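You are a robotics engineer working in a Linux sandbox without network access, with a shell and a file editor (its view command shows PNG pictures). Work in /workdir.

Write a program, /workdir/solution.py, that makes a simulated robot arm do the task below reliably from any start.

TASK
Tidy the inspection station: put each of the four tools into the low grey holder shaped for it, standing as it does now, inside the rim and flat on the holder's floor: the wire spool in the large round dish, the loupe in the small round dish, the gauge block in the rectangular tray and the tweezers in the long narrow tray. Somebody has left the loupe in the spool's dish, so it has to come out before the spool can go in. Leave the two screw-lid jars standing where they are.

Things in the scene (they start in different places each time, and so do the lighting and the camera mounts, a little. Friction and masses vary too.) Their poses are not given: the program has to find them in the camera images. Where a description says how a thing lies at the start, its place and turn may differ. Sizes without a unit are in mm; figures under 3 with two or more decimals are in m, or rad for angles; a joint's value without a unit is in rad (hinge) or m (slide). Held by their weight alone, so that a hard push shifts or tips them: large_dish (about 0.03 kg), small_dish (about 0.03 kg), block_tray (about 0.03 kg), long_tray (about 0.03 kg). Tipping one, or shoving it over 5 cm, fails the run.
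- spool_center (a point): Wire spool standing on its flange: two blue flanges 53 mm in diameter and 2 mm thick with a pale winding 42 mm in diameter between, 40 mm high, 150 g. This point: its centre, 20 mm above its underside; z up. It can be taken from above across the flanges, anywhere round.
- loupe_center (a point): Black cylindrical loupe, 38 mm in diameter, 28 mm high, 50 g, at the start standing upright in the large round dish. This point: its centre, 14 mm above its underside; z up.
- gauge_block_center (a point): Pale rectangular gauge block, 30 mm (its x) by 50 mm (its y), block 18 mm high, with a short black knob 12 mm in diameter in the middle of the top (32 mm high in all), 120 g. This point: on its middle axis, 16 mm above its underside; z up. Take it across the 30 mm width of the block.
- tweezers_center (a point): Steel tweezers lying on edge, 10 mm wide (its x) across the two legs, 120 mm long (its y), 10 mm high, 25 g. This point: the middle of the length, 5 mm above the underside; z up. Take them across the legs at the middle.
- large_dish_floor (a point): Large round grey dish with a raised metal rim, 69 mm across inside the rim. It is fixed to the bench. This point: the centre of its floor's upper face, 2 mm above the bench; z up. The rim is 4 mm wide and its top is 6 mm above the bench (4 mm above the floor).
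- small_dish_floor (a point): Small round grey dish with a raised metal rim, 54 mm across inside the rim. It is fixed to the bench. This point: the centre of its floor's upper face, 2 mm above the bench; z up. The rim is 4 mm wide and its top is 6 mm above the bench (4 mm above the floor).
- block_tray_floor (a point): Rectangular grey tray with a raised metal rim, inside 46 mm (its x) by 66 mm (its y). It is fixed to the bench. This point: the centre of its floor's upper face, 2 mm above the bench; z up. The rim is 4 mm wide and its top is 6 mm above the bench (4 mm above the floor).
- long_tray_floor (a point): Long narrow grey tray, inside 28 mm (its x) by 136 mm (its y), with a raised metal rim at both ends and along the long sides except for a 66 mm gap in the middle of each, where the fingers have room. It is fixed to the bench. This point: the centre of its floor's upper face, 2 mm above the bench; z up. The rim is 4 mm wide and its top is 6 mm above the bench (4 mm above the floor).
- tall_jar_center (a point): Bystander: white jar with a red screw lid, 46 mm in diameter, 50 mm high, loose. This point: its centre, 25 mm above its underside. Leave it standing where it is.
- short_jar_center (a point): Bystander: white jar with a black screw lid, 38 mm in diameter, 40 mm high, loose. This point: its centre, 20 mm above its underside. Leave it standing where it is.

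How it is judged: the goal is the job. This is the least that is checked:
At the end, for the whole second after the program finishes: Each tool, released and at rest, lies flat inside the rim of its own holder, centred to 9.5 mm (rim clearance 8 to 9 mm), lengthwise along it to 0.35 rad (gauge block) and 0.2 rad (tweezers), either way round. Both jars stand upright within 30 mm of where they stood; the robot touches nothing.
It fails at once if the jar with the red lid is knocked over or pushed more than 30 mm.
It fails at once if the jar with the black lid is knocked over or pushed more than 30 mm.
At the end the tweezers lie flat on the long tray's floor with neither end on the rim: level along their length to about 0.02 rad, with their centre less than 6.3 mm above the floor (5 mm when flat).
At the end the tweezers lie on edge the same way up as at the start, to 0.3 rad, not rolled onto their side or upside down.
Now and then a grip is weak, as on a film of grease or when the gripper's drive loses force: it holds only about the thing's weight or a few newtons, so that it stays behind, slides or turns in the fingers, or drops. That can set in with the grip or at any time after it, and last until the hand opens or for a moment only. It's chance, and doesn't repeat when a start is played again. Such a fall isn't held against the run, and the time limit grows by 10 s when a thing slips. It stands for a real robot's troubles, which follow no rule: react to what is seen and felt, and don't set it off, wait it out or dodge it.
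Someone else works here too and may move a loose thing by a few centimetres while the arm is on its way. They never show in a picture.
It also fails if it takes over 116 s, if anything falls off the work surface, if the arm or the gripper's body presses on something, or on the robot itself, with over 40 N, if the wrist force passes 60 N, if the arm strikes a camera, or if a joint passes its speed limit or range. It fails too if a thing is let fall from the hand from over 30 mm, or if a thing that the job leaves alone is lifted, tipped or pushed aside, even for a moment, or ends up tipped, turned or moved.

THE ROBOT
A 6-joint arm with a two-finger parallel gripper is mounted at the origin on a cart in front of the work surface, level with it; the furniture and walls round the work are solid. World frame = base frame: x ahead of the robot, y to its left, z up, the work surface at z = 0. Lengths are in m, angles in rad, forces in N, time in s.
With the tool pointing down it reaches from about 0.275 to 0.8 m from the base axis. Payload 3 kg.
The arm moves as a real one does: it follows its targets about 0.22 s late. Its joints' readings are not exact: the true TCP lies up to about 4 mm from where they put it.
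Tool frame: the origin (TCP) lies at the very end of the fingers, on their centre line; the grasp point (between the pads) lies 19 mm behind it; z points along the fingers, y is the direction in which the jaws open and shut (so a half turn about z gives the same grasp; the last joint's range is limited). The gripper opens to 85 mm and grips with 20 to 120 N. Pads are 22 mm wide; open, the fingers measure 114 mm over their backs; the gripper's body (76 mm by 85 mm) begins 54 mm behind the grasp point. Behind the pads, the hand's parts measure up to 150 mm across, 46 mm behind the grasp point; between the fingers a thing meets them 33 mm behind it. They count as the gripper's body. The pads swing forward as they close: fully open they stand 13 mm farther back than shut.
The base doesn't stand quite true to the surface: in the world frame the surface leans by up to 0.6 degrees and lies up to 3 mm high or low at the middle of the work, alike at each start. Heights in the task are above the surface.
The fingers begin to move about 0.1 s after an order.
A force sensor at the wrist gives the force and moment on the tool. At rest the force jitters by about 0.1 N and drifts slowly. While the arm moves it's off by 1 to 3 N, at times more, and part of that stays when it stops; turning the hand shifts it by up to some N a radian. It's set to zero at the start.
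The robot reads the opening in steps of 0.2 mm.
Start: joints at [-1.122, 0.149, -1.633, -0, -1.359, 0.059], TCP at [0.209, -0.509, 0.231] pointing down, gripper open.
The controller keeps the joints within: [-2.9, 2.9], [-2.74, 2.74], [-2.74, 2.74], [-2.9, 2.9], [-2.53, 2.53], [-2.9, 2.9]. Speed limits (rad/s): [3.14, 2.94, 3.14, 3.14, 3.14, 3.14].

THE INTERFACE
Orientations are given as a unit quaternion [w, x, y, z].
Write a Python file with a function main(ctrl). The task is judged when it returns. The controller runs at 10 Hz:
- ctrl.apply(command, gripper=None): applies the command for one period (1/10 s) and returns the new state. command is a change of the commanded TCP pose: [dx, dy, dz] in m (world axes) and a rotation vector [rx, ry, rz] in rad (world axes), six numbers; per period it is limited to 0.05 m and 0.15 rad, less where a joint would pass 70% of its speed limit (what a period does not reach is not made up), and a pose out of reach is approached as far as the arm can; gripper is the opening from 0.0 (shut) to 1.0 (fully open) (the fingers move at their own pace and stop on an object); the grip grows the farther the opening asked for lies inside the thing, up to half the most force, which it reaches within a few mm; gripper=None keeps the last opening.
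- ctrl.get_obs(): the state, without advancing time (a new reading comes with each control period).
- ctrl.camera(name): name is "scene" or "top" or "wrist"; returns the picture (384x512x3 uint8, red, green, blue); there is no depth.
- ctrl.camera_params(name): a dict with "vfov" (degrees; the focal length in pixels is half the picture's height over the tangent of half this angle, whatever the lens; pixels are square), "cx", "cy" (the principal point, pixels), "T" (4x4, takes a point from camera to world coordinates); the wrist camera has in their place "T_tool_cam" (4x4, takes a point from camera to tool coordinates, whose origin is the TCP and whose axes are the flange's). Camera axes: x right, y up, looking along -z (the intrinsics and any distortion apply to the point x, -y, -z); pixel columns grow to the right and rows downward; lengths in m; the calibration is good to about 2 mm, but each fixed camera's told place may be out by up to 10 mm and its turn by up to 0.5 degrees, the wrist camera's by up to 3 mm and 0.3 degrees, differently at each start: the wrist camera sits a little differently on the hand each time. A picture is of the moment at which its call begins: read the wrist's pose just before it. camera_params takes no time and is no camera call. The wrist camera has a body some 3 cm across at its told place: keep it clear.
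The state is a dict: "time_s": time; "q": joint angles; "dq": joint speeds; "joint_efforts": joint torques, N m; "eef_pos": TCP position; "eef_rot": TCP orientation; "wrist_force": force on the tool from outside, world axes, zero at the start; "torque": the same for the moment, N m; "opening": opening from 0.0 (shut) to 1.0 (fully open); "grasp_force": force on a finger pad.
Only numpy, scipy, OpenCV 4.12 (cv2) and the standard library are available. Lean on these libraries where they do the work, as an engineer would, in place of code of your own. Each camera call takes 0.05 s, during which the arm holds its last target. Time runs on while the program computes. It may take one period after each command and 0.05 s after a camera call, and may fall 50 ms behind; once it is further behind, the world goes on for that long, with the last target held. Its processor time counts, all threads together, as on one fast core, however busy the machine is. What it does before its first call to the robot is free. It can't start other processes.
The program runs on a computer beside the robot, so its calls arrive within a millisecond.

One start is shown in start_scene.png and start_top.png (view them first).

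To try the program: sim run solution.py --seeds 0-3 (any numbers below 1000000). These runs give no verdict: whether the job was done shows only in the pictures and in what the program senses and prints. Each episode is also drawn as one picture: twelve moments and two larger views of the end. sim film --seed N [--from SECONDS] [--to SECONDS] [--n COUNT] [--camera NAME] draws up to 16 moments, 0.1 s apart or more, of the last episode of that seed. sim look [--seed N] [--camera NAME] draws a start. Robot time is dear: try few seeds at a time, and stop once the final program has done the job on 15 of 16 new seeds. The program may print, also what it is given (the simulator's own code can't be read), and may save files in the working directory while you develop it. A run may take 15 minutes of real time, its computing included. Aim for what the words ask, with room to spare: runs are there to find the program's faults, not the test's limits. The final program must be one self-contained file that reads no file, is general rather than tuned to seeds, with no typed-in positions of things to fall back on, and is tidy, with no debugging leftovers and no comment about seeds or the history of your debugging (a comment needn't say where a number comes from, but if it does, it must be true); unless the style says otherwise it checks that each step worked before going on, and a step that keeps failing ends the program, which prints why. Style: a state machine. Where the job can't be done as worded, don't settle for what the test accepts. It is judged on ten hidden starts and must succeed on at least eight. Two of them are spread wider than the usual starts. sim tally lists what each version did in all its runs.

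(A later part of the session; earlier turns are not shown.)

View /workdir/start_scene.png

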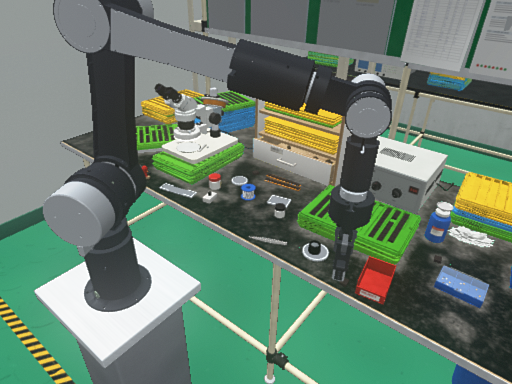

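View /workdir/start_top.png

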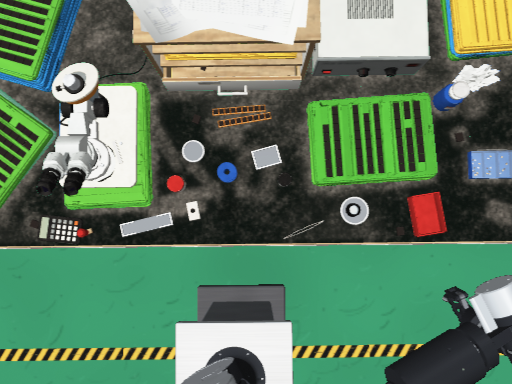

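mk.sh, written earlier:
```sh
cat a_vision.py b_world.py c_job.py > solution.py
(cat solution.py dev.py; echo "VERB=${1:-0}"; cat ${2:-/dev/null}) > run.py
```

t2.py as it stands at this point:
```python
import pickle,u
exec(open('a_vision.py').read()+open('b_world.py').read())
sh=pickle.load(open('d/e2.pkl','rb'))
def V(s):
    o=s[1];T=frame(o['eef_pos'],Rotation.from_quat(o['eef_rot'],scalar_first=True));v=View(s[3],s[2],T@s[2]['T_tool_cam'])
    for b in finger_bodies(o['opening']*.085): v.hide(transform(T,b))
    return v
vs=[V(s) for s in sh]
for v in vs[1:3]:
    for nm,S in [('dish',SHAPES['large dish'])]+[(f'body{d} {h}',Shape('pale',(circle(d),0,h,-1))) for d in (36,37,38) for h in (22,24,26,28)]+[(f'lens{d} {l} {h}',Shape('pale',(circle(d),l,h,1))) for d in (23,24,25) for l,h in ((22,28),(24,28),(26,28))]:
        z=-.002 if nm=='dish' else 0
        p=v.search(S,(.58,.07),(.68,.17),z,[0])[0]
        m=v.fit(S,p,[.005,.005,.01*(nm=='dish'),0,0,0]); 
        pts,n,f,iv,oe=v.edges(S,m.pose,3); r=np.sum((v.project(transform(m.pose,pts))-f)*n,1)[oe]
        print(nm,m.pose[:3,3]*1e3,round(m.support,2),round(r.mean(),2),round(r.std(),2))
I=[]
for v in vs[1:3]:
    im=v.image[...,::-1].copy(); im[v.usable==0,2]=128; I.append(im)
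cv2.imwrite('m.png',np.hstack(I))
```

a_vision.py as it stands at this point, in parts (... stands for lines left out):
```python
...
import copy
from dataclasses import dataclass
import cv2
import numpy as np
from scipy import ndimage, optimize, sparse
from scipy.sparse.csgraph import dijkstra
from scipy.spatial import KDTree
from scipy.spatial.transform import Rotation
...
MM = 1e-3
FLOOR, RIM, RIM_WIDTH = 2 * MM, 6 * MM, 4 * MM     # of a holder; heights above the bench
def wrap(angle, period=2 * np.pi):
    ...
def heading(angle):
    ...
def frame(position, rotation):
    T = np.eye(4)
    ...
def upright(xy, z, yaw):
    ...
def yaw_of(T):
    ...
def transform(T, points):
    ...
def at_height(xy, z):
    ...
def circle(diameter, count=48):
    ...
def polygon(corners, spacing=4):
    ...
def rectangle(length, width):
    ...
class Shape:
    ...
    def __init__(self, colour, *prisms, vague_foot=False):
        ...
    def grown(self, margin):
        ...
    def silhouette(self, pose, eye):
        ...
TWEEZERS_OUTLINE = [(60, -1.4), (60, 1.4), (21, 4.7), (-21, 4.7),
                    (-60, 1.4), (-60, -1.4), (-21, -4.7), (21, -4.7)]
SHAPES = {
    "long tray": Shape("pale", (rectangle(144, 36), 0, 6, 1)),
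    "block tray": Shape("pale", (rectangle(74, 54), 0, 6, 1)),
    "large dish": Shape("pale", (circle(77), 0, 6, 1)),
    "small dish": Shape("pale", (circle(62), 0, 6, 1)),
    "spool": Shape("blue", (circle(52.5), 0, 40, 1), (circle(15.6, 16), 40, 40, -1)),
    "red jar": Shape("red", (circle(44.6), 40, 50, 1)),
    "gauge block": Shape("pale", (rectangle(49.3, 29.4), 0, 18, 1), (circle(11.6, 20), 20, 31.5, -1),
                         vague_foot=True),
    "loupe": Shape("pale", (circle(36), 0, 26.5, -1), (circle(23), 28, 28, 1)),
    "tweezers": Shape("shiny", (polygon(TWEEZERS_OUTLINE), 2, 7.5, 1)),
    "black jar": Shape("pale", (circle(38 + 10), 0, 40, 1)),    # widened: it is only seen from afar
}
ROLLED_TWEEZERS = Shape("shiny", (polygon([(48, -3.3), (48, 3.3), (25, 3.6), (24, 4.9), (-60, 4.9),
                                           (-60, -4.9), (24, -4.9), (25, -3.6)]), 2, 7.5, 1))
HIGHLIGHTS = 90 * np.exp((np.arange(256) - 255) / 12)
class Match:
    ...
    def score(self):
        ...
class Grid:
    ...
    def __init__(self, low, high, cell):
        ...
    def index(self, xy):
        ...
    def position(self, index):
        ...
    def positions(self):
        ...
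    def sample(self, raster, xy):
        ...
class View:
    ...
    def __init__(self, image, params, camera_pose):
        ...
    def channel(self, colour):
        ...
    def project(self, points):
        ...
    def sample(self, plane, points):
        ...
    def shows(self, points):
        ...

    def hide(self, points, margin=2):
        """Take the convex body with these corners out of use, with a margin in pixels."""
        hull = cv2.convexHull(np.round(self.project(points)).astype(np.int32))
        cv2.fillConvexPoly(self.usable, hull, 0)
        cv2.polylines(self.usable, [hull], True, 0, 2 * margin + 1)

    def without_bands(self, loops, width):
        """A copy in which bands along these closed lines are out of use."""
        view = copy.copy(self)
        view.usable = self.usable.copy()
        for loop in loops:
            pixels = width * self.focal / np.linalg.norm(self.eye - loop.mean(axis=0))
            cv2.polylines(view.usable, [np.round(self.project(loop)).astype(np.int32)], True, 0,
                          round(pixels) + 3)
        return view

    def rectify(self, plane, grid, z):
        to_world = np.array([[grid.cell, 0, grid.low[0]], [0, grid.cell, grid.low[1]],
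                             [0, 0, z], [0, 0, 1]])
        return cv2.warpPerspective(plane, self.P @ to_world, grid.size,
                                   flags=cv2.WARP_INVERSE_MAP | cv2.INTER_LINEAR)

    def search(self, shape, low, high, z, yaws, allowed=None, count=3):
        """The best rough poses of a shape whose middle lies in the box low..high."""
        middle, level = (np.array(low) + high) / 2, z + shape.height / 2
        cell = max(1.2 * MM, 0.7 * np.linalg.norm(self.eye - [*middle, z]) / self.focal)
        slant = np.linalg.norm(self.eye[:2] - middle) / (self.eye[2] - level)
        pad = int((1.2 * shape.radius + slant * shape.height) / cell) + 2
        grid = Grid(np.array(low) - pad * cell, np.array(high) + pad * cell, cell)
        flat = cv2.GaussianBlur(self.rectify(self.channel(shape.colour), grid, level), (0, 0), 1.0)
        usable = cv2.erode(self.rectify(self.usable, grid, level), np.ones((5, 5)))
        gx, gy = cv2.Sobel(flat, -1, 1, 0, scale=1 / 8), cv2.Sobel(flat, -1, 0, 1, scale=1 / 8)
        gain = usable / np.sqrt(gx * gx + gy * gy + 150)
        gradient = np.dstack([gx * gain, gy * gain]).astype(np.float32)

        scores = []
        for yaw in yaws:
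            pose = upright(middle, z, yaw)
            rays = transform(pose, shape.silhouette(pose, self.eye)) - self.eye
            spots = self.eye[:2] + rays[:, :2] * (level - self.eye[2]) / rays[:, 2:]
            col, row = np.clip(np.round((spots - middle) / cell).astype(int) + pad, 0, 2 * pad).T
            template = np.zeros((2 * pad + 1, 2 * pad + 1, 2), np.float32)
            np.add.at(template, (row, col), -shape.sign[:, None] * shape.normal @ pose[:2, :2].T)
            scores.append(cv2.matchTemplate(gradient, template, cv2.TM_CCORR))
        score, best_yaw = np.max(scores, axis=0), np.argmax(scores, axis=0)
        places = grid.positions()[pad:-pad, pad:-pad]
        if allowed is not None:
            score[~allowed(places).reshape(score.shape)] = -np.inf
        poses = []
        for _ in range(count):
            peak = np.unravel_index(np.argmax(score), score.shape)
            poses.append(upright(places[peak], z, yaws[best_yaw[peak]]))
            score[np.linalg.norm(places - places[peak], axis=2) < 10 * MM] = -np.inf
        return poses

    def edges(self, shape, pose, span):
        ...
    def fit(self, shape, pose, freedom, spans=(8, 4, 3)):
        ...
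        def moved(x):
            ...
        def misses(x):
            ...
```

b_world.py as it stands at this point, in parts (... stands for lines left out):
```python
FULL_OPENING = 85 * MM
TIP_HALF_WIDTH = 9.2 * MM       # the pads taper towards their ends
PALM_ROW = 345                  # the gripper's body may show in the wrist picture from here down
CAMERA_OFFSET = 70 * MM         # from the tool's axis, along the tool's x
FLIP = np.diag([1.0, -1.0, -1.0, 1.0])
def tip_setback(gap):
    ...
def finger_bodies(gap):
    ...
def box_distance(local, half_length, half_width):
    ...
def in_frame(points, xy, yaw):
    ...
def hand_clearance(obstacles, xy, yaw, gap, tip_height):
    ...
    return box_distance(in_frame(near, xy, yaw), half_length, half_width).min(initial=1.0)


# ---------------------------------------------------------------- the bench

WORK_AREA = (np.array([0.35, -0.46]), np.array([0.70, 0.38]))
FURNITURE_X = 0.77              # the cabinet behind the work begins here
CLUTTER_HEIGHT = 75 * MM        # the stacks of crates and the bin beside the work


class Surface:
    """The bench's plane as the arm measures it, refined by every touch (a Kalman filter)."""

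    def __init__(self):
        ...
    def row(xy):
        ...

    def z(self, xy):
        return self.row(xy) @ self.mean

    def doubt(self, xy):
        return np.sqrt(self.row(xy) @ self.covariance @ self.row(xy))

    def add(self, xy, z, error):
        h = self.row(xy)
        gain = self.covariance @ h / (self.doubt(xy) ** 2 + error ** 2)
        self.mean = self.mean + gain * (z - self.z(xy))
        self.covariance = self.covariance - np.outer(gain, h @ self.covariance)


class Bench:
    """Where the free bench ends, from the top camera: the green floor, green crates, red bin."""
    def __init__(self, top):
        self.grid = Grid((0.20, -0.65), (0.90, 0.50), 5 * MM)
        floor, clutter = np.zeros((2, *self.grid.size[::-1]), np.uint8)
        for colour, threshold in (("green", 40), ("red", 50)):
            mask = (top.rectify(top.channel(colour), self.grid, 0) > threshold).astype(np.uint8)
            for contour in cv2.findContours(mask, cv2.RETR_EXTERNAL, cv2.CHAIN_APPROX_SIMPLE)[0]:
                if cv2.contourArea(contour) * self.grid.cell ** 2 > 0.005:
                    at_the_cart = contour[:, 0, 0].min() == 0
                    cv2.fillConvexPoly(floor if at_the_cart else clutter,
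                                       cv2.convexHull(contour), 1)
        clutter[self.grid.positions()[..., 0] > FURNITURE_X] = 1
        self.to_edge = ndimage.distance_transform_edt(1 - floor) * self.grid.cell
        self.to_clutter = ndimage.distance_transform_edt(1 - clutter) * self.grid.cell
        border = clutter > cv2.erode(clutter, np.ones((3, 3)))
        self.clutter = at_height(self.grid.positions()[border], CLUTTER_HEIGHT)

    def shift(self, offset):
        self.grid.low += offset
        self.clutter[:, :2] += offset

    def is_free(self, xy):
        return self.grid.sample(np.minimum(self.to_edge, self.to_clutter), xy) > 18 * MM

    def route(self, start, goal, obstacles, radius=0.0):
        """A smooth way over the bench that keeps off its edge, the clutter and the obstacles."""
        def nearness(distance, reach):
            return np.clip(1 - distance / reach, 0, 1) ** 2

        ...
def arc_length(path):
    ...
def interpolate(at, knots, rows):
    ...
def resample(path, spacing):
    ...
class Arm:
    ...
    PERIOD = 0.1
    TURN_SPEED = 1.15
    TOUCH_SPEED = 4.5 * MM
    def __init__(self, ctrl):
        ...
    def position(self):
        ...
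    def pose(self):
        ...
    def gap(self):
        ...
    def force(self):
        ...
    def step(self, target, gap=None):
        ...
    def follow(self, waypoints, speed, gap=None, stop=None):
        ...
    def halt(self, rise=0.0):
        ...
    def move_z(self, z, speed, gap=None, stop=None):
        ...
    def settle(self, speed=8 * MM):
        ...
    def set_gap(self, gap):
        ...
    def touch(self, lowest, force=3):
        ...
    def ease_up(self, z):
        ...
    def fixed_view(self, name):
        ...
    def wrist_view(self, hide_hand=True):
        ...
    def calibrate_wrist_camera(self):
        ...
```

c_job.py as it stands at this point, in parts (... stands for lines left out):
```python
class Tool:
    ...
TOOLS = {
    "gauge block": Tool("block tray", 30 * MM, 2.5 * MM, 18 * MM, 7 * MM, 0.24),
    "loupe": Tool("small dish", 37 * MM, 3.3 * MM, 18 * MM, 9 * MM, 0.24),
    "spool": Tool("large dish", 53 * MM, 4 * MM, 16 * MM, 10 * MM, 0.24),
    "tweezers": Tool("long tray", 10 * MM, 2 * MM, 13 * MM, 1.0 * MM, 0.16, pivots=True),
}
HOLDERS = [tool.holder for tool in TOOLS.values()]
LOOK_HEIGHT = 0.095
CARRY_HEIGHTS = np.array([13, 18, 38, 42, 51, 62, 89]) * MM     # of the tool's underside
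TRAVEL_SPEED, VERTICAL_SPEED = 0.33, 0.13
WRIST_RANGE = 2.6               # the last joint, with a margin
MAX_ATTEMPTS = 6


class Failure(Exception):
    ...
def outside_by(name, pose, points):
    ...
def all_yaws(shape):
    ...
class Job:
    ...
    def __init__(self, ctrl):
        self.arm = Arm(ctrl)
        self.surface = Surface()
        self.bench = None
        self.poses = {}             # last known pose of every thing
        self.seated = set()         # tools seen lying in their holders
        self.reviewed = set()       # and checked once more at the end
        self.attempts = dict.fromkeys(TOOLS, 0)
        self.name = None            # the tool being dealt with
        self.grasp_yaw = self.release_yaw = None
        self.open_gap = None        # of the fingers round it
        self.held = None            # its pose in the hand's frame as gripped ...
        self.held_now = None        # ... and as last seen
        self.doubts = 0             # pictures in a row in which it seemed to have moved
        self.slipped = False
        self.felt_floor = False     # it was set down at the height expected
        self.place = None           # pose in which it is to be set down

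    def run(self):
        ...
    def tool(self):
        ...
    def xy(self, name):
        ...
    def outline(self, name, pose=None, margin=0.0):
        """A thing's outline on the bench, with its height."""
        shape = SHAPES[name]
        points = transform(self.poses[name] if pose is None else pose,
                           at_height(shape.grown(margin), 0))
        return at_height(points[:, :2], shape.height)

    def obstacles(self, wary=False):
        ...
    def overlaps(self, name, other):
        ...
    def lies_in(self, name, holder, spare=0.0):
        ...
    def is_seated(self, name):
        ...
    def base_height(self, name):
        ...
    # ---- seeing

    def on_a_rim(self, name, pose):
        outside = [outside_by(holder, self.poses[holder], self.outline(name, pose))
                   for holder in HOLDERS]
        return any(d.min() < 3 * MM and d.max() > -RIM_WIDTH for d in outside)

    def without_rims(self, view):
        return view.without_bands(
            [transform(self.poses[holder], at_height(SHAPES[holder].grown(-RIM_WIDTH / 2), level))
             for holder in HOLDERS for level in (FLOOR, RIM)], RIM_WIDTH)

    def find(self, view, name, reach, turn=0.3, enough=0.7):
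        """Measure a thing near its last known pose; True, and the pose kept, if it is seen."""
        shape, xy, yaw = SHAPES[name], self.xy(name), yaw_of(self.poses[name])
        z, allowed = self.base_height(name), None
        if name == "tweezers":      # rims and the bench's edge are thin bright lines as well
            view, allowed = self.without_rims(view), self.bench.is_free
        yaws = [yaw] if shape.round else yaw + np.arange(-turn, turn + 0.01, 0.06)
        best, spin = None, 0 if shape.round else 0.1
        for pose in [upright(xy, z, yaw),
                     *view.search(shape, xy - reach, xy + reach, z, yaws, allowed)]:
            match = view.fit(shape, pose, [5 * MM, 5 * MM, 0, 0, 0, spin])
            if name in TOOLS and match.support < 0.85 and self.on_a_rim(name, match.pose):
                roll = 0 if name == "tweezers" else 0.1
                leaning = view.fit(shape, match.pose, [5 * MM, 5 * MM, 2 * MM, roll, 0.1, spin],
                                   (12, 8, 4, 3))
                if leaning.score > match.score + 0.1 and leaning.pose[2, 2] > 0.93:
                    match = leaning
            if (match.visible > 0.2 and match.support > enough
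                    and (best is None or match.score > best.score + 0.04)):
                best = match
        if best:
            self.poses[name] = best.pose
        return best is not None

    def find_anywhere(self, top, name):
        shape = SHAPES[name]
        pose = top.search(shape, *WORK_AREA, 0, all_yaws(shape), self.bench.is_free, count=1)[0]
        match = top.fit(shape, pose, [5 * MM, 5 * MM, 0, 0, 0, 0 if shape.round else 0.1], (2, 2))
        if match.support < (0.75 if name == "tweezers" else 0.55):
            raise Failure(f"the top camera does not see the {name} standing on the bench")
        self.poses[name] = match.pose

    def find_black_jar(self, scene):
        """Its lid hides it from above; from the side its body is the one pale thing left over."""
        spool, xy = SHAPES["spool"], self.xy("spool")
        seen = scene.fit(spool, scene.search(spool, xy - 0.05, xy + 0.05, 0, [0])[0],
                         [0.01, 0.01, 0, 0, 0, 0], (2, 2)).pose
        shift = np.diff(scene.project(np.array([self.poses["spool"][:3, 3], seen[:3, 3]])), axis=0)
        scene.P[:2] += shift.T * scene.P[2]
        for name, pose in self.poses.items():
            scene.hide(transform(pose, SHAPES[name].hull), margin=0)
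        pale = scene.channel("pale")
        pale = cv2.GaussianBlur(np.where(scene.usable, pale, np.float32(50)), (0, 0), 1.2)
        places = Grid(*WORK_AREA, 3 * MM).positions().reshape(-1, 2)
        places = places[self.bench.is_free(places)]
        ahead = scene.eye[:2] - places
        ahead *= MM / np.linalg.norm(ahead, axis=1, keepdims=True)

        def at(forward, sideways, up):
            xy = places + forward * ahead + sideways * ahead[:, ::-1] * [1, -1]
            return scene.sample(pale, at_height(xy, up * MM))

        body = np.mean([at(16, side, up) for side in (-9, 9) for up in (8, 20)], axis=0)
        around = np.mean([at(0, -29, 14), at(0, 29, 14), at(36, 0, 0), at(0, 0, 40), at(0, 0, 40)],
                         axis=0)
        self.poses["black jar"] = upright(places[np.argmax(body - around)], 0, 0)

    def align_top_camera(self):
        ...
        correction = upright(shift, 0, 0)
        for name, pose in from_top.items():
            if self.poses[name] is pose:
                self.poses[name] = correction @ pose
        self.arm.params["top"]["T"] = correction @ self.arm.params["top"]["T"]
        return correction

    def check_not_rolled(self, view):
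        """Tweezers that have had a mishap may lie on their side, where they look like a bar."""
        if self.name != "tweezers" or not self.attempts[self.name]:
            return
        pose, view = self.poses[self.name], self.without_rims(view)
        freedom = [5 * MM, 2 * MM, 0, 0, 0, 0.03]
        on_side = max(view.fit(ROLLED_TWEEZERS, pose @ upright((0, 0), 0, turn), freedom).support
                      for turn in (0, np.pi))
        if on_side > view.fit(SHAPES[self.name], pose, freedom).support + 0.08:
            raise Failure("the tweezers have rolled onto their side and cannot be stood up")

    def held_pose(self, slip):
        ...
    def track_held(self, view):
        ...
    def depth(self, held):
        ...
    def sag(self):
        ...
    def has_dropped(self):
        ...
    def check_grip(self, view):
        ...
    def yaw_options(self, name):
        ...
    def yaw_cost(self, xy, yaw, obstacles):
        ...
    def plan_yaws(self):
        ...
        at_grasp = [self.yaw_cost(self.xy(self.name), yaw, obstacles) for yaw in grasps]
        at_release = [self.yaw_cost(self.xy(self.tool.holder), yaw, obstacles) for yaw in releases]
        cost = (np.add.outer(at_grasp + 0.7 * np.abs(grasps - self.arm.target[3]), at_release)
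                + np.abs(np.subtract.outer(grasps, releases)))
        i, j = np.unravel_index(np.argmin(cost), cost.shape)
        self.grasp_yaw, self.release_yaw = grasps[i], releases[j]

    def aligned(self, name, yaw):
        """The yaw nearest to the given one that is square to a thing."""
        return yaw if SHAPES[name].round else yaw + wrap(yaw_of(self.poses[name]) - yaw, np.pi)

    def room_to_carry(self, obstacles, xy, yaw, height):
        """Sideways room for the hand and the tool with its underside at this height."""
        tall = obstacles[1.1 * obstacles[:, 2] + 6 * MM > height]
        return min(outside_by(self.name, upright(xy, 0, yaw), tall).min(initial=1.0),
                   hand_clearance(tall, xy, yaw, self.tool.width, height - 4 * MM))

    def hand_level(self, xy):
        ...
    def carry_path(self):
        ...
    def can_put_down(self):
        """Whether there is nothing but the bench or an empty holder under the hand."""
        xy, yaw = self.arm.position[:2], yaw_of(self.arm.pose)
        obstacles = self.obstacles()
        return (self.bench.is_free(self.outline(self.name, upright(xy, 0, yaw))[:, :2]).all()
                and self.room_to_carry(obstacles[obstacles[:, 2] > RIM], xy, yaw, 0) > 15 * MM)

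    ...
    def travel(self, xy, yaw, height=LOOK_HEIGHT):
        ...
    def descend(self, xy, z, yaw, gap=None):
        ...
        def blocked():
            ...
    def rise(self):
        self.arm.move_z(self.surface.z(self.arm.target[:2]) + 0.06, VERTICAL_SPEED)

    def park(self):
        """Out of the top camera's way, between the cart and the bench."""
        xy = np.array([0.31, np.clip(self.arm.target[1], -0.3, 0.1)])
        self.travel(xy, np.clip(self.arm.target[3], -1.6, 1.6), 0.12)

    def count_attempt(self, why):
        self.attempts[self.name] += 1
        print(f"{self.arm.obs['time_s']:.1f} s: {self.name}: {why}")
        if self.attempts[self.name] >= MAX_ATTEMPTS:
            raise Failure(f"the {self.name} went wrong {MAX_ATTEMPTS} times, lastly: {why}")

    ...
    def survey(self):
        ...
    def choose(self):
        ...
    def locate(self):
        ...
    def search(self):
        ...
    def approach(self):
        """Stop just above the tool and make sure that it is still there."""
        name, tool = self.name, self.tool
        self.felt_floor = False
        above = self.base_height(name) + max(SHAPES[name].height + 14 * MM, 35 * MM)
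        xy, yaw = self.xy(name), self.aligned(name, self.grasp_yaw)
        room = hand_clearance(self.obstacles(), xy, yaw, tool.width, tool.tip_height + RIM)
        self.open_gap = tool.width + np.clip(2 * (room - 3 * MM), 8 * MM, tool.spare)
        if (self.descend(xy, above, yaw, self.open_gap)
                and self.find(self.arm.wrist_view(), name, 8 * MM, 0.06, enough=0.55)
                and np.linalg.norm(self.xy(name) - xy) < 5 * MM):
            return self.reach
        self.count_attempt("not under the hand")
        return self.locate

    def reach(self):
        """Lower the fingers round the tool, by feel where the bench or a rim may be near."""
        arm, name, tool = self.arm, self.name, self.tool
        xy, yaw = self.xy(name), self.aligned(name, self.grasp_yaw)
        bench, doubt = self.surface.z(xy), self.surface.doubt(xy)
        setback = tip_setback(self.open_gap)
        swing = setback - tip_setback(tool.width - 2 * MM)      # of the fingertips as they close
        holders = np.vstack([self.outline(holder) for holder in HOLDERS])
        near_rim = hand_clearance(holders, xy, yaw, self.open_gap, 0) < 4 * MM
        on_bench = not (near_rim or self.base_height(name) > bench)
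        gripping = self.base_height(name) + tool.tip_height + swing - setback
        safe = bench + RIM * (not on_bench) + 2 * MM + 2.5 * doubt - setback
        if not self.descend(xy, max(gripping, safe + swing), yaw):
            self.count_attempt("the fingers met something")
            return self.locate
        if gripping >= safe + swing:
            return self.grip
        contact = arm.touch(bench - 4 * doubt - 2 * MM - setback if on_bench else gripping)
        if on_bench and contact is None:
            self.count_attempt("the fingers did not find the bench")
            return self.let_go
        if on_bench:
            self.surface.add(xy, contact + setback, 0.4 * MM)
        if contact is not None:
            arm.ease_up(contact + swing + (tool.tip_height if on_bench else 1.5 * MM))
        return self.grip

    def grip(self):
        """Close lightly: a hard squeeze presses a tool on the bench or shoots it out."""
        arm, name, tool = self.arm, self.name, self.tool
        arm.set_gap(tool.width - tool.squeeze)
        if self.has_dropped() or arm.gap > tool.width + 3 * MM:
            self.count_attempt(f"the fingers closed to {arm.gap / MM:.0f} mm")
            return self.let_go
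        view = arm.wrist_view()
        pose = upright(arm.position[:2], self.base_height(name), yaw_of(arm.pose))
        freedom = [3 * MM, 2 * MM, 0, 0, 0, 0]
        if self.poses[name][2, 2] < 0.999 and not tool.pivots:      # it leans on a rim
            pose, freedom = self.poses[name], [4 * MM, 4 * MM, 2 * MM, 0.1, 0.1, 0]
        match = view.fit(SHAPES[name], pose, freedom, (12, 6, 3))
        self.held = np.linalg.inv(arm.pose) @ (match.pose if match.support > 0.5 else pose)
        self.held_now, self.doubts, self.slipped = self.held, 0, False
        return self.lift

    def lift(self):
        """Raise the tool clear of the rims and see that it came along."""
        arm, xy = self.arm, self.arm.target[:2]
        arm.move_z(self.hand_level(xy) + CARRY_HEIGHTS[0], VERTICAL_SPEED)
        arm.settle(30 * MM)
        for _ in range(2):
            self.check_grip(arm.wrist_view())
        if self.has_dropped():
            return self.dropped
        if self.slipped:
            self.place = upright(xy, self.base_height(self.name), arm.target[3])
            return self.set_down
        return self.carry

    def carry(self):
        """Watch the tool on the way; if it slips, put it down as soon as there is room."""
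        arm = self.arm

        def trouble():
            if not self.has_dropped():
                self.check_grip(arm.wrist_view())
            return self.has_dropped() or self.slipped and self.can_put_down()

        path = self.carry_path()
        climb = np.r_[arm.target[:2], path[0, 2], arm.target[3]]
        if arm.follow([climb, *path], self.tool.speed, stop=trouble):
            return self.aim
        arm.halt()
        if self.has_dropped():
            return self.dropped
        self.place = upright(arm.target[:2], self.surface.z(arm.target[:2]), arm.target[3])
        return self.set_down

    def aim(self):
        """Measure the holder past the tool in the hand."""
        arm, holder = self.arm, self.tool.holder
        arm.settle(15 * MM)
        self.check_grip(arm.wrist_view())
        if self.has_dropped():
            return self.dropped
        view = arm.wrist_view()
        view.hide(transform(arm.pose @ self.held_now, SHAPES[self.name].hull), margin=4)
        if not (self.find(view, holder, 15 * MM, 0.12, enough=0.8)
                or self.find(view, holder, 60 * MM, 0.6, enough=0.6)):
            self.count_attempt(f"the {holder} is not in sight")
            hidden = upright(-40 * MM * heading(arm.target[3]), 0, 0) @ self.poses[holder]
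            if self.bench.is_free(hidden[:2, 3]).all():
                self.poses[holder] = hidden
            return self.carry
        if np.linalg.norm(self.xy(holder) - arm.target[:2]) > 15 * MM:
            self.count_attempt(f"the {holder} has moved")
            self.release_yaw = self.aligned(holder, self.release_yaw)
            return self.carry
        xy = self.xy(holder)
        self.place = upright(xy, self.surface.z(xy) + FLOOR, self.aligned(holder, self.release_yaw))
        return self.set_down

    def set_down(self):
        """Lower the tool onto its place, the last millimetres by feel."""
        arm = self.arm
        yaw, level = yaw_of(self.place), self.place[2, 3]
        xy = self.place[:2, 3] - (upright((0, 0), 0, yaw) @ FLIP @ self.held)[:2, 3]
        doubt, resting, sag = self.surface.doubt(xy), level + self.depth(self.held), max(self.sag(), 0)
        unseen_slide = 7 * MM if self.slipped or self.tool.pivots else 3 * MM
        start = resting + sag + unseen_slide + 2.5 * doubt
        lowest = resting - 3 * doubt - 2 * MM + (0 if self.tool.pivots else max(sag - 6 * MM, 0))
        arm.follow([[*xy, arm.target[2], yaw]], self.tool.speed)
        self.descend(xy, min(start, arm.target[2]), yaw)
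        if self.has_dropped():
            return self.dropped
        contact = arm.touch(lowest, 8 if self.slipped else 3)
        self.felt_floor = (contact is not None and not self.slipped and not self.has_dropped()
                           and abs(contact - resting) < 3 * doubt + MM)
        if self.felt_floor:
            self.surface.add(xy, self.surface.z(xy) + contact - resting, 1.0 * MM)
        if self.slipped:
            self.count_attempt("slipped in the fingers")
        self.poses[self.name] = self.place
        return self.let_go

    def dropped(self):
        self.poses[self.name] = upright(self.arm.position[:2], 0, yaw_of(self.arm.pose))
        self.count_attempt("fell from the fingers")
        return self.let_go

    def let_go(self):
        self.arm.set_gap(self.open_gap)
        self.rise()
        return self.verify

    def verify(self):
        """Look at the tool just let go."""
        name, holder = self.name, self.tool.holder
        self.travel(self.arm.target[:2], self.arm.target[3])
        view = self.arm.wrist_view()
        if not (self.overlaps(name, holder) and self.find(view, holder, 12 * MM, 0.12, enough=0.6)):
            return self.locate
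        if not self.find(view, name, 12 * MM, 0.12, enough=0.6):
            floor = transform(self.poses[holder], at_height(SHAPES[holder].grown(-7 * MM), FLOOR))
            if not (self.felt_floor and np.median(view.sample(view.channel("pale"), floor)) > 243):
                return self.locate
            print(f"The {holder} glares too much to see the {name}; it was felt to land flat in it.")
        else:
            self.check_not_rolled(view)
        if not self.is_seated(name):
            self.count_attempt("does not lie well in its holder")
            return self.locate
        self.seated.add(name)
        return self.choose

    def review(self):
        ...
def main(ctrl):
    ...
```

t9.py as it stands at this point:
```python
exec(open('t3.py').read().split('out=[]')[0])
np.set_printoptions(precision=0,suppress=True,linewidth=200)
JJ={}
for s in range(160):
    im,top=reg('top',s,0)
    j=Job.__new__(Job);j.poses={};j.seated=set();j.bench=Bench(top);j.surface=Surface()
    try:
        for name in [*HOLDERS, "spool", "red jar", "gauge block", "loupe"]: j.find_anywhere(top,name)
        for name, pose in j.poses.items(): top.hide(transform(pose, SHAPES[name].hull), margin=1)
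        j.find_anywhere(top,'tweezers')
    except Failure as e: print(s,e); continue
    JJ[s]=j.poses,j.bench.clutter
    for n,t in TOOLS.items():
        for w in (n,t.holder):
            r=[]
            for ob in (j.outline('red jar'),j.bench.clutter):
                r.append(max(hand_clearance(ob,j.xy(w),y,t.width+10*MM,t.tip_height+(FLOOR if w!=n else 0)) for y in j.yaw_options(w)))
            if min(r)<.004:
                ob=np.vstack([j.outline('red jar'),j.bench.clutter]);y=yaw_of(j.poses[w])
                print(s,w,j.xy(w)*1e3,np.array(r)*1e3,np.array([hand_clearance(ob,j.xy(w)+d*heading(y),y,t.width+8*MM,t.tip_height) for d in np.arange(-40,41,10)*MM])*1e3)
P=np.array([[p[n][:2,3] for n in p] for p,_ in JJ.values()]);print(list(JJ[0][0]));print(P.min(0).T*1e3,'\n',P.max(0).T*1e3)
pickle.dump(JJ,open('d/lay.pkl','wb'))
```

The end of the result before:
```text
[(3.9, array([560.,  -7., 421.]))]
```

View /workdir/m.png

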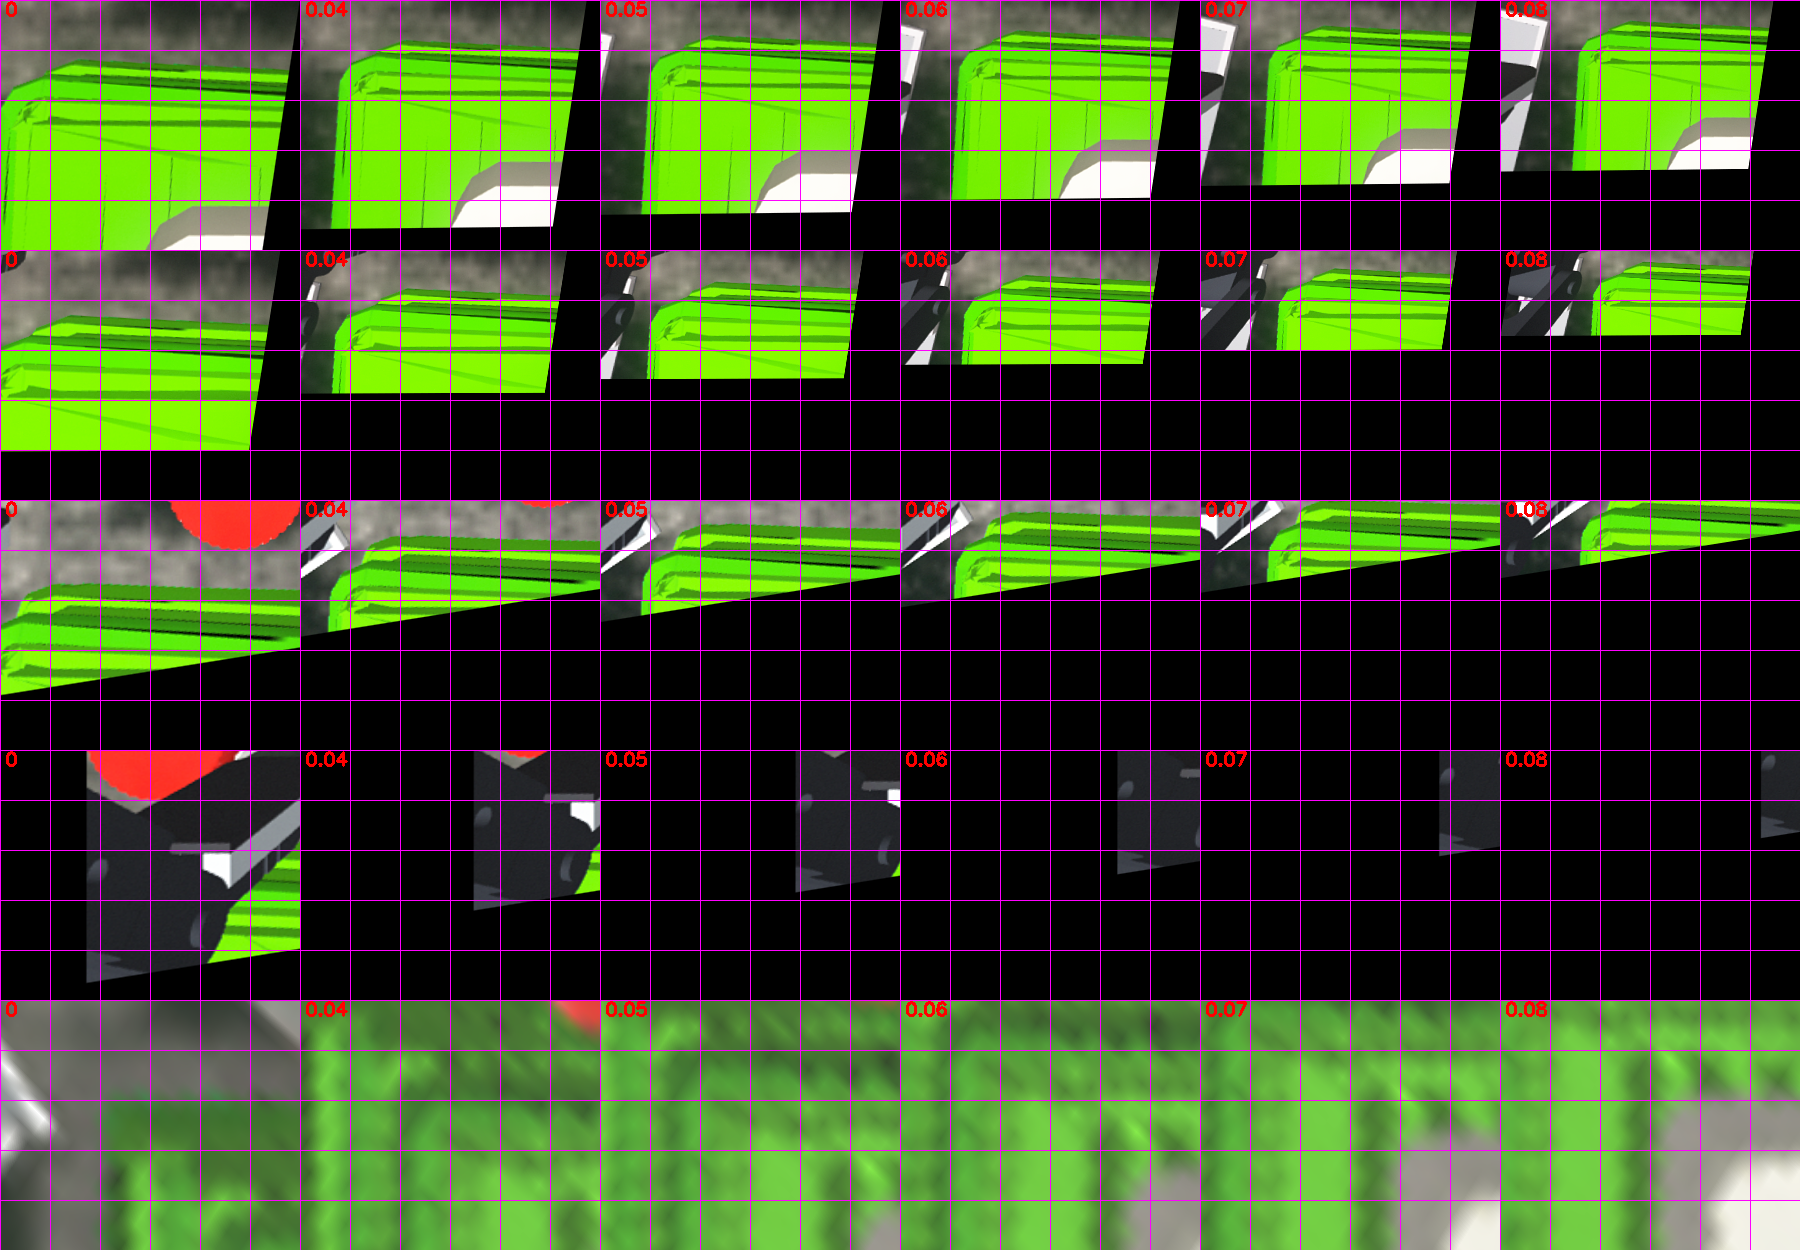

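```bash
cd /workdir; python3 - <<'E'
def sub(s,a,b):
    assert a in s, a
    return s.replace(a,b)
s=open('a_vision.py').read()
a=s.index("    def without_bands"); b=s.index("    def search(")
s=s[:a]+'''    def restricted(self, raster, grid, loops, width):
        """A copy that uses only what the bench raster allows, less bands along closed lines."""
        view = copy.copy(self)
        view.usable = self.usable & cv2.warpPerspective(
            raster.astype(np.uint8), self.from_grid(grid, 0), self.usable.shape[::-1])
        for loop in loops:
            pixels = width * self.focal / np.linalg.norm(self.eye - loop.mean(axis=0))
            cv2.polylines(view.usable, [np.round(self.project(loop)).astype(np.int32)], True, 0,
                          round(pixels) + 3)
        return view

    def from_grid(self, grid, z):
        return self.P @ [[grid.cell, 0, grid.low[0]], [0, grid.cell, grid.low[1]],
                         [0, 0, z], [0, 0, 1]]

    def rectify(self, plane, grid, z):
        return cv2.warpPerspective(plane, self.from_grid(grid, z), grid.size,
                                   flags=cv2.WARP_INVERSE_MAP | cv2.INTER_LINEAR)

'''+s[b:]
open('a_vision.py','w').write(s)

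s=open('b_world.py').read()
s=sub(s,"CLUTTER_HEIGHT = 75 * MM ","CLUTTER_HEIGHT = 53 * MM ")
s=sub(s,"(0.90, 0.50), 5 * MM)","(0.90, 0.50), 2.5 * MM)")
s=sub(s,"self.grid.positions()[border], CLUTTER_HEIGHT)","self.grid.positions()[border][::2], CLUTTER_HEIGHT)")
s=sub(s,'''    def is_free(self, xy):
        return self.grid.sample(np.minimum(self.to_edge, self.to_clutter), xy) > 18 * MM
''','''    def is_free(self, xy, margin=8 * MM):
        return self.grid.sample(np.minimum(self.to_edge, self.to_clutter), xy) > margin
''')
s=sub(s,"    def add(self, xy, z, error):\n","    def add(self, xy, z, error):\n        if abs(z - self.z(xy)) > 3 * self.doubt(xy) + MM:       # the hand met something else\n            return\n")
open('b_world.py','w').write(s)

s=open('c_job.py').read()
s=sub(s,"[13, 18, 38, 42, 51, 62, 89]","[13, 18, 38, 42, 51, 62, 68]")
a=s.index("    def without_rims"); b=s.index("    def find(self")
s=s[:a]+'''    def for_tweezers(self, view):
        """The view without the other thin bright lines: the rims and the bench's edge."""
        rims = [transform(self.poses[holder], at_height(SHAPES[holder].grown(-RIM_WIDTH / 2), z))
                for holder in HOLDERS for z in (FLOOR, RIM)]
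        return view.restricted(self.bench.to_edge > 8 * MM, self.bench.grid, rims, RIM_WIDTH)

'''+s[b:]
s=sub(s,'''        z, allowed = self.base_height(name), None
        if name == "tweezers":      # rims and the bench's edge are thin bright lines as well
            view, allowed = self.without_rims(view), self.bench.is_free
''','''        z = self.base_height(name)
        if name == "tweezers":
            view = self.for_tweezers(view)
''')
s=sub(s,"z, yaws, allowed)]:","z, yaws, self.bench.is_free)]:")
s=sub(s,"self.without_rims(view)","self.for_tweezers(view)")
s=sub(s,'''        shape = SHAPES[name]
        pose = top.search(''','''        shape = SHAPES[name]
        if name == "tweezers":
            top = self.for_tweezers(top)
        pose = top.search(''')
s=sub(s,"places[self.bench.is_free(places)]","places[self.bench.is_free(places, 18 * MM)]")
# grasp shift and finger gaps
s=sub(s,'''    def aligned(''','''    def room_to_grip(self, xy, yaw):
        """Sideways room for the hand closed on the tool; rims are dealt with by feel."""
        obstacles = np.vstack([self.obstacles(), self.bench.clutter])
        return hand_clearance(obstacles[obstacles[:, 2] > RIM], xy, yaw, self.tool.width,
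                              self.tool.tip_height)

    def gap_at(self, xy, yaw, least_spare):
        room = self.room_to_grip(xy, yaw)
        return self.tool.width + np.clip(2 * (room - 3 * MM), least_spare, self.tool.spare)

    def plan_shift(self, yaw):
        """How far from its middle to take a long tool so as to keep clear of its neighbours."""
        def cost(shift):
            room = self.room_to_grip(self.xy(self.name) + shift * heading(yaw), yaw)
            return 8 * max(0, 7 * MM - room) + abs(shift)

        return min(np.arange(-32, 33, 4) * MM, key=cost) if self.tool.pivots else 0.0

    def tool_under(self, xy, yaw):
        """Where the held tool is when the hand is here."""
        return upright((upright(xy, 0, yaw) @ FLIP @ self.held)[:2, 3], 0, yaw)

    def aligned(''')
s=sub(s,"outside_by(self.name, upright(xy, 0, yaw), tall).min(initial=1.0),\n","outside_by(self.name, self.tool_under(xy, yaw), tall).min(initial=1.0),\n")
s=sub(s,"(self.bench.is_free(self.outline(self.name, upright(xy, 0, yaw))[:, :2]).all()","(self.bench.is_free(footprint, 12 * MM).all()")
s=sub(s,"        obstacles = self.obstacles()\n        return (","        obstacles = self.obstacles()\n        footprint = self.outline(self.name, self.tool_under(xy, yaw))[:, :2]\n        return (")
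s=sub(s,'''        room = hand_clearance(self.obstacles(), xy, yaw, tool.width, tool.tip_height + RIM)
        self.open_gap = tool.width + np.clip(2 * (room - 3 * MM), 8 * MM, tool.spare)
        if (self.descend(xy, above, yaw, self.open_gap)
''','''        self.shift = self.plan_shift(yaw)
        hand = xy + self.shift * heading(yaw)
        self.open_gap = self.gap_at(hand, yaw, 7 * MM)
        if (self.descend(hand, above, yaw, self.open_gap)
''')
s=sub(s,"        name, tool = self.name, self.tool\n        self.felt_floor = False","        name = self.name\n        self.felt_floor = False")
s=sub(s,"        self.open_gap = None ","        self.shift = 0.0            # of the grip from its middle, along the hand's x\n        self.open_gap = None ")
s=sub(s,'''        xy, yaw = self.xy(name), self.aligned(name, self.grasp_yaw)
        bench, doubt''','''        yaw = self.aligned(name, self.grasp_yaw)
        xy = self.xy(name) + self.shift * heading(yaw)
        bench, doubt''')
s=sub(s,'''        pose = upright(arm.position[:2], self.base_height(name), yaw_of(arm.pose))
        freedom = [3 * MM, 2 * MM, 0, 0, 0, 0]
''','''        yaw = yaw_of(arm.pose)
        along = (self.xy(name) - arm.position[:2]) @ heading(yaw)
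        pose = upright(arm.position[:2] + along * heading(yaw), self.base_height(name), yaw)
        end_in_view = along < 12 * MM
        freedom = [3 * MM * end_in_view, 2 * MM, 0, 0, 0, 0]
''')
s=sub(s,'''            self.place = upright(xy, self.base_height(self.name), arm.target[3])
            return self.set_down
''','''            return self.put_down_here(self.base_height(self.name))
''')
s=sub(s,'''        self.place = upright(arm.target[:2], self.surface.z(arm.target[:2]), arm.target[3])
        return self.set_down
''','''        return self.put_down_here(self.surface.z(arm.target[:2]))
''')
s=sub(s,'''    def count_attempt(''','''    def put_down_here(self, level):
        self.place = self.tool_under(self.arm.target[:2], self.arm.target[3])
        self.place[2, 3] = level
        return self.set_down

    def count_attempt(''')
s=sub(s,"(upright((0, 0), 0, yaw) @ FLIP @ self.held)[:2, 3]\n        doubt","self.tool_under((0, 0), yaw)[:2, 3]\n        doubt")
s=sub(s,"self.poses[self.name] = upright(self.arm.position[:2], 0, yaw_of(self.arm.pose))","self.poses[self.name] = self.tool_under(self.arm.position[:2], yaw_of(self.arm.pose))")
s=sub(s,'''        self.arm.set_gap(self.open_gap)
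''','''        arm = self.arm
        between_rims = abs(self.shift) > 22 * MM    # beyond the gap in the long tray's rim
        arm.set_gap(self.tool.width + 3 * MM if between_rims
                    else self.gap_at(arm.target[:2], arm.target[3], 5 * MM))
''')
s=sub(s,'''        self.travel(self.arm.target[:2], self.arm.target[3])
        view = self.arm.wrist_view()
        if not (self.overlaps''','''        self.travel(self.xy(name), self.arm.target[3])
        view = self.arm.wrist_view()
        if not (self.overlaps''')
a=s.index("        view = arm.wrist_view()\n        view.hide(transform(arm.pose @ self.held_now"); b=s.index("        if np.linalg.norm(self.xy(holder) - arm.target")
s=s[:a]+'''        if not self.find_holder():      # it may be hidden under the hand: look from farther back
            back = arm.target[:2] - 35 * MM * heading(arm.target[3])
            z = self.hand_level(back) + CARRY_HEIGHTS[-1]
            arm.move_z(z, VERTICAL_SPEED)
            if self.bench.is_free(back, 20 * MM).all():
                arm.follow([[*back, z, arm.target[3]]], self.tool.speed)
            arm.settle()
            if not self.find_holder():
                raise Failure(f"the {holder} is not where it was")
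'''+s[b:]
s=sub(s,'''    def check_not_rolled(''','''    def find_holder(self):
        """Measure the holder past the tool in the hand."""
        view, holder = self.arm.wrist_view(), self.tool.holder
        view.hide(transform(self.arm.pose @ self.held_now, SHAPES[self.name].hull), margin=4)
        return (self.find(view, holder, 15 * MM, 0.12, enough=0.8)
                or self.find(view, holder, 60 * MM, 0.6, enough=0.55))

    def check_not_rolled(''')
s=sub(s,'''    def aim(self):
        """Measure the holder past the tool in the hand."""''','''    def aim(self):
        """Check the grip once more and fix the place in the holder."""''')
s=sub(s,'''        self.felt_floor = (contact''','''        self.felt_floor = (contact''')
open('c_job.py','w').write(s)
E
sh mk.sh 0; sed -i "s/    JJ\[s\]=/    continue\n&/; s/^P=np.array.*//; s/^pickle.dump(JJ.*//; s/        j.find_anywhere(top,'tweezers')/&; d=np.linalg.norm(j.xy('tweezers')-OLD[s][0]['tweezers'][:2,3]) if s in OLD else 9; d>.008 and print(s,d,j.xy('tweezers')*1e3)/; s/^JJ={}/JJ={};OLD=pickle.load(open('d\/lay.pkl','rb'))/" t9.py; python3 t9.py; rm d/log_*; sim run run.py --seeds 15,94,11,30 | cut -c1-240
```

```text
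94 9 [ 381. -190.]
seed 15: ran (85.09 s, 1.64 s of it while the program computed)
  peaks (forces smoothed over 0.04 s; joint_speed as a share of its limit): {'wrist_N': 24.04, 'joint_speed': 0.29}
  printed:
    log 391518
       track 0.58/8.0/27.5/0 1.00/10.8/27.5/0
    13.4 s: gauge block: fell from the fingers
    25.0 seated gauge block off [-0.3  0.7] yaw -0.001  held [0.4 0.1 7.5] tips 7.9 held [-0.1  0.1  7.6] tips 8.0 F(grip)=24 F(lift)=24 [min sup 1.00 max mv 0.2 F 47 gap 28.4 zmax 22]
    37.5 seated loupe off [0.1 0.9] yaw 0.000  held [0.5 0.2 7.2] tips 8.1 [min sup 0.74 max mv 0.9 F 41 gap 34.6 zmax 64]
    48.0 seated spool off [ 0.1 -0.1] yaw 0.000  held [0.1 0.  7.6] tips 10.7 [min sup 1.00 max mv 0.5 F 35 gap 49.6 zmax 24]
       track 1.00/12.7/8.3/19 1.00/13.6/8.3/19 1.00/14.2/8.3/19 1.00/14.2/8.3/19 1.00/14.6/8.3/19 1.00/15.2/8.3/19 1.00/15.9/8.3/19
    64.6 s: tweezers: slipped in the fingers
    66.4 s: tweezers: does not lie well in its holder
    68.1 s: tweezers: not under the hand
    82.0 seated tweezers off [0.4 0.3] yaw -0.011  held [27.6 -0.1  0.8] tips 0.5 held [-0.5 -0.3  7.6] tips 7.3 [min sup 0.00 max mv 1.1 F 28 gap 8.5 zmax 32]
    83.7 s: all four tools lie in their holders
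seed 94: ran (64.47 s, 1.32 s of it while the program computed)
  peaks (forces smoothed over 0.04 s; joint_speed as a share of its limit): {'wrist_N': 22.53, 'joint_speed': 0.45}; upsets: ['spool was moved 22 mm at 4.8 s']
  printed:
    log 395634
    20.9 seated gauge block off [ 0.1 -1.2] yaw 0.003  held [0.3 0.1 7.5] tips 7.8 [min sup 1.00 max mv 0.3 F 47 gap 28.4 zmax 62]
    35.5 seated loupe off [-0.9 -0.4] yaw 0.000  held [0.1 0.1 9. ] tips 9.9 [min sup 0.72 max mv 1.1 F 31 gap 34.4 zmax 61]
    37.1 s: spool: has moved
    47.4 seated spool off [-0.1 -0.5] yaw 0.000  held [-0.2  0.1  7.6] tips 10.6 [min sup 1.00 max mv 0.5 F 26 gap 49.4 zmax 24]
    61.8 seated tweezers off [-0.5 -0.7] yaw 0.007  held [-0.3  0.1  2.8] tips 2.5 [min sup 0.00 max mv 0.8 F 28 gap 8.5 zmax 39]
    63.1 s: all four tools lie in their holders
seed 11: ran (75.0 s, 1.3 s of it while the program computed)
  peaks (forces smoothed over 0.04 s; joint_speed as a share of its limit): {'wrist_N': 22.31, 'joint_speed': 0.29}
  printed:
    log 384298
    18.8 seated gauge block off [ 1.3 -1.6] yaw 0.003  held [ 1.1 -0.   7.2] tips 7.5 [min sup 1.00 max mv 0.2 F 47 gap 28.4 zmax 28]
    34.5 seated loupe off [-0.3 -0.9] yaw 0.000  held [0.6 0.1 7.3] tips 8.2 [min sup 0.73 max mv 0.6 F 35 gap 34.4 zmax 62]
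       track 0.62/13.7/50.6/5 0.84/15.4/50.3/5
    42.5 s: spool: slipped in the fingers
    56.5 seated spool off [ 0.3 -0.1] yaw 0.000  held [-0.1 -0.1  7.7] tips 10.7 held [ 0.3 -0.1  7.6] tips 10.6 [min sup 0.69 max mv 1.0 F 25 gap 49.4 zmax 63]
    72.1 seated tweezers off [ 0.4 -1. ] yaw 0.001  held [-0.6  0.1  2.7] tips 2.4 [min sup 0.00 max mv 0.7 F 27 gap 8.5 zmax 56]
    73.7 s: all four tools lie in their holders
seed 30: ran (69.45 s, 1.5 s of it while the program computed)
  peaks (forces smoothed over 0.04 s; joint_speed as a share of its limit): {'wrist_N': 25.1, 'joint_speed': 0.3}
  printed:
    log 372965
    22.4 seated gauge block off [-0.1  0.5] yaw -0.000  held [-0.6  0.1  7.3] tips 7.7 [min sup 1.00 max mv 0.2 F 47 gap 28.4 zmax 74]
    36.5 seated loupe off [ 0.2 -0.8] yaw 0.000  held [-0.2  0.1  7. ] tips 7.9 F(grip)=25 F(lift)=25 [min sup 0.72 max mv 1.3 F 41 gap 34.6 zmax 73]
    48.8 seated spool off [ 0.5 -0.6] yaw 0.000  held [0.  0.1 7.6] tips 10.7 [min sup 0.75 max mv 0.4 F 30 gap 49.6 zmax 72]
    66.8 seated tweezers off [ 0.6 -0.2] yaw 0.013  held [-24.9   0.1   0.5] tips 0.2 [min sup 0.00 max mv 0.5 F 28 gap 8.5 zmax 64]
    68.1 s: all four tools lie in their holders
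seed 11 drawn, picture: /workdir/pics/film_44_11.png
seed 15 drawn, picture: /workdir/pics/film_44_15.png
seed 30 drawn, picture: /workdir/pics/film_44_30.png
seed 94 drawn, picture: /workdir/pics/film_44_94.png
4 run
```

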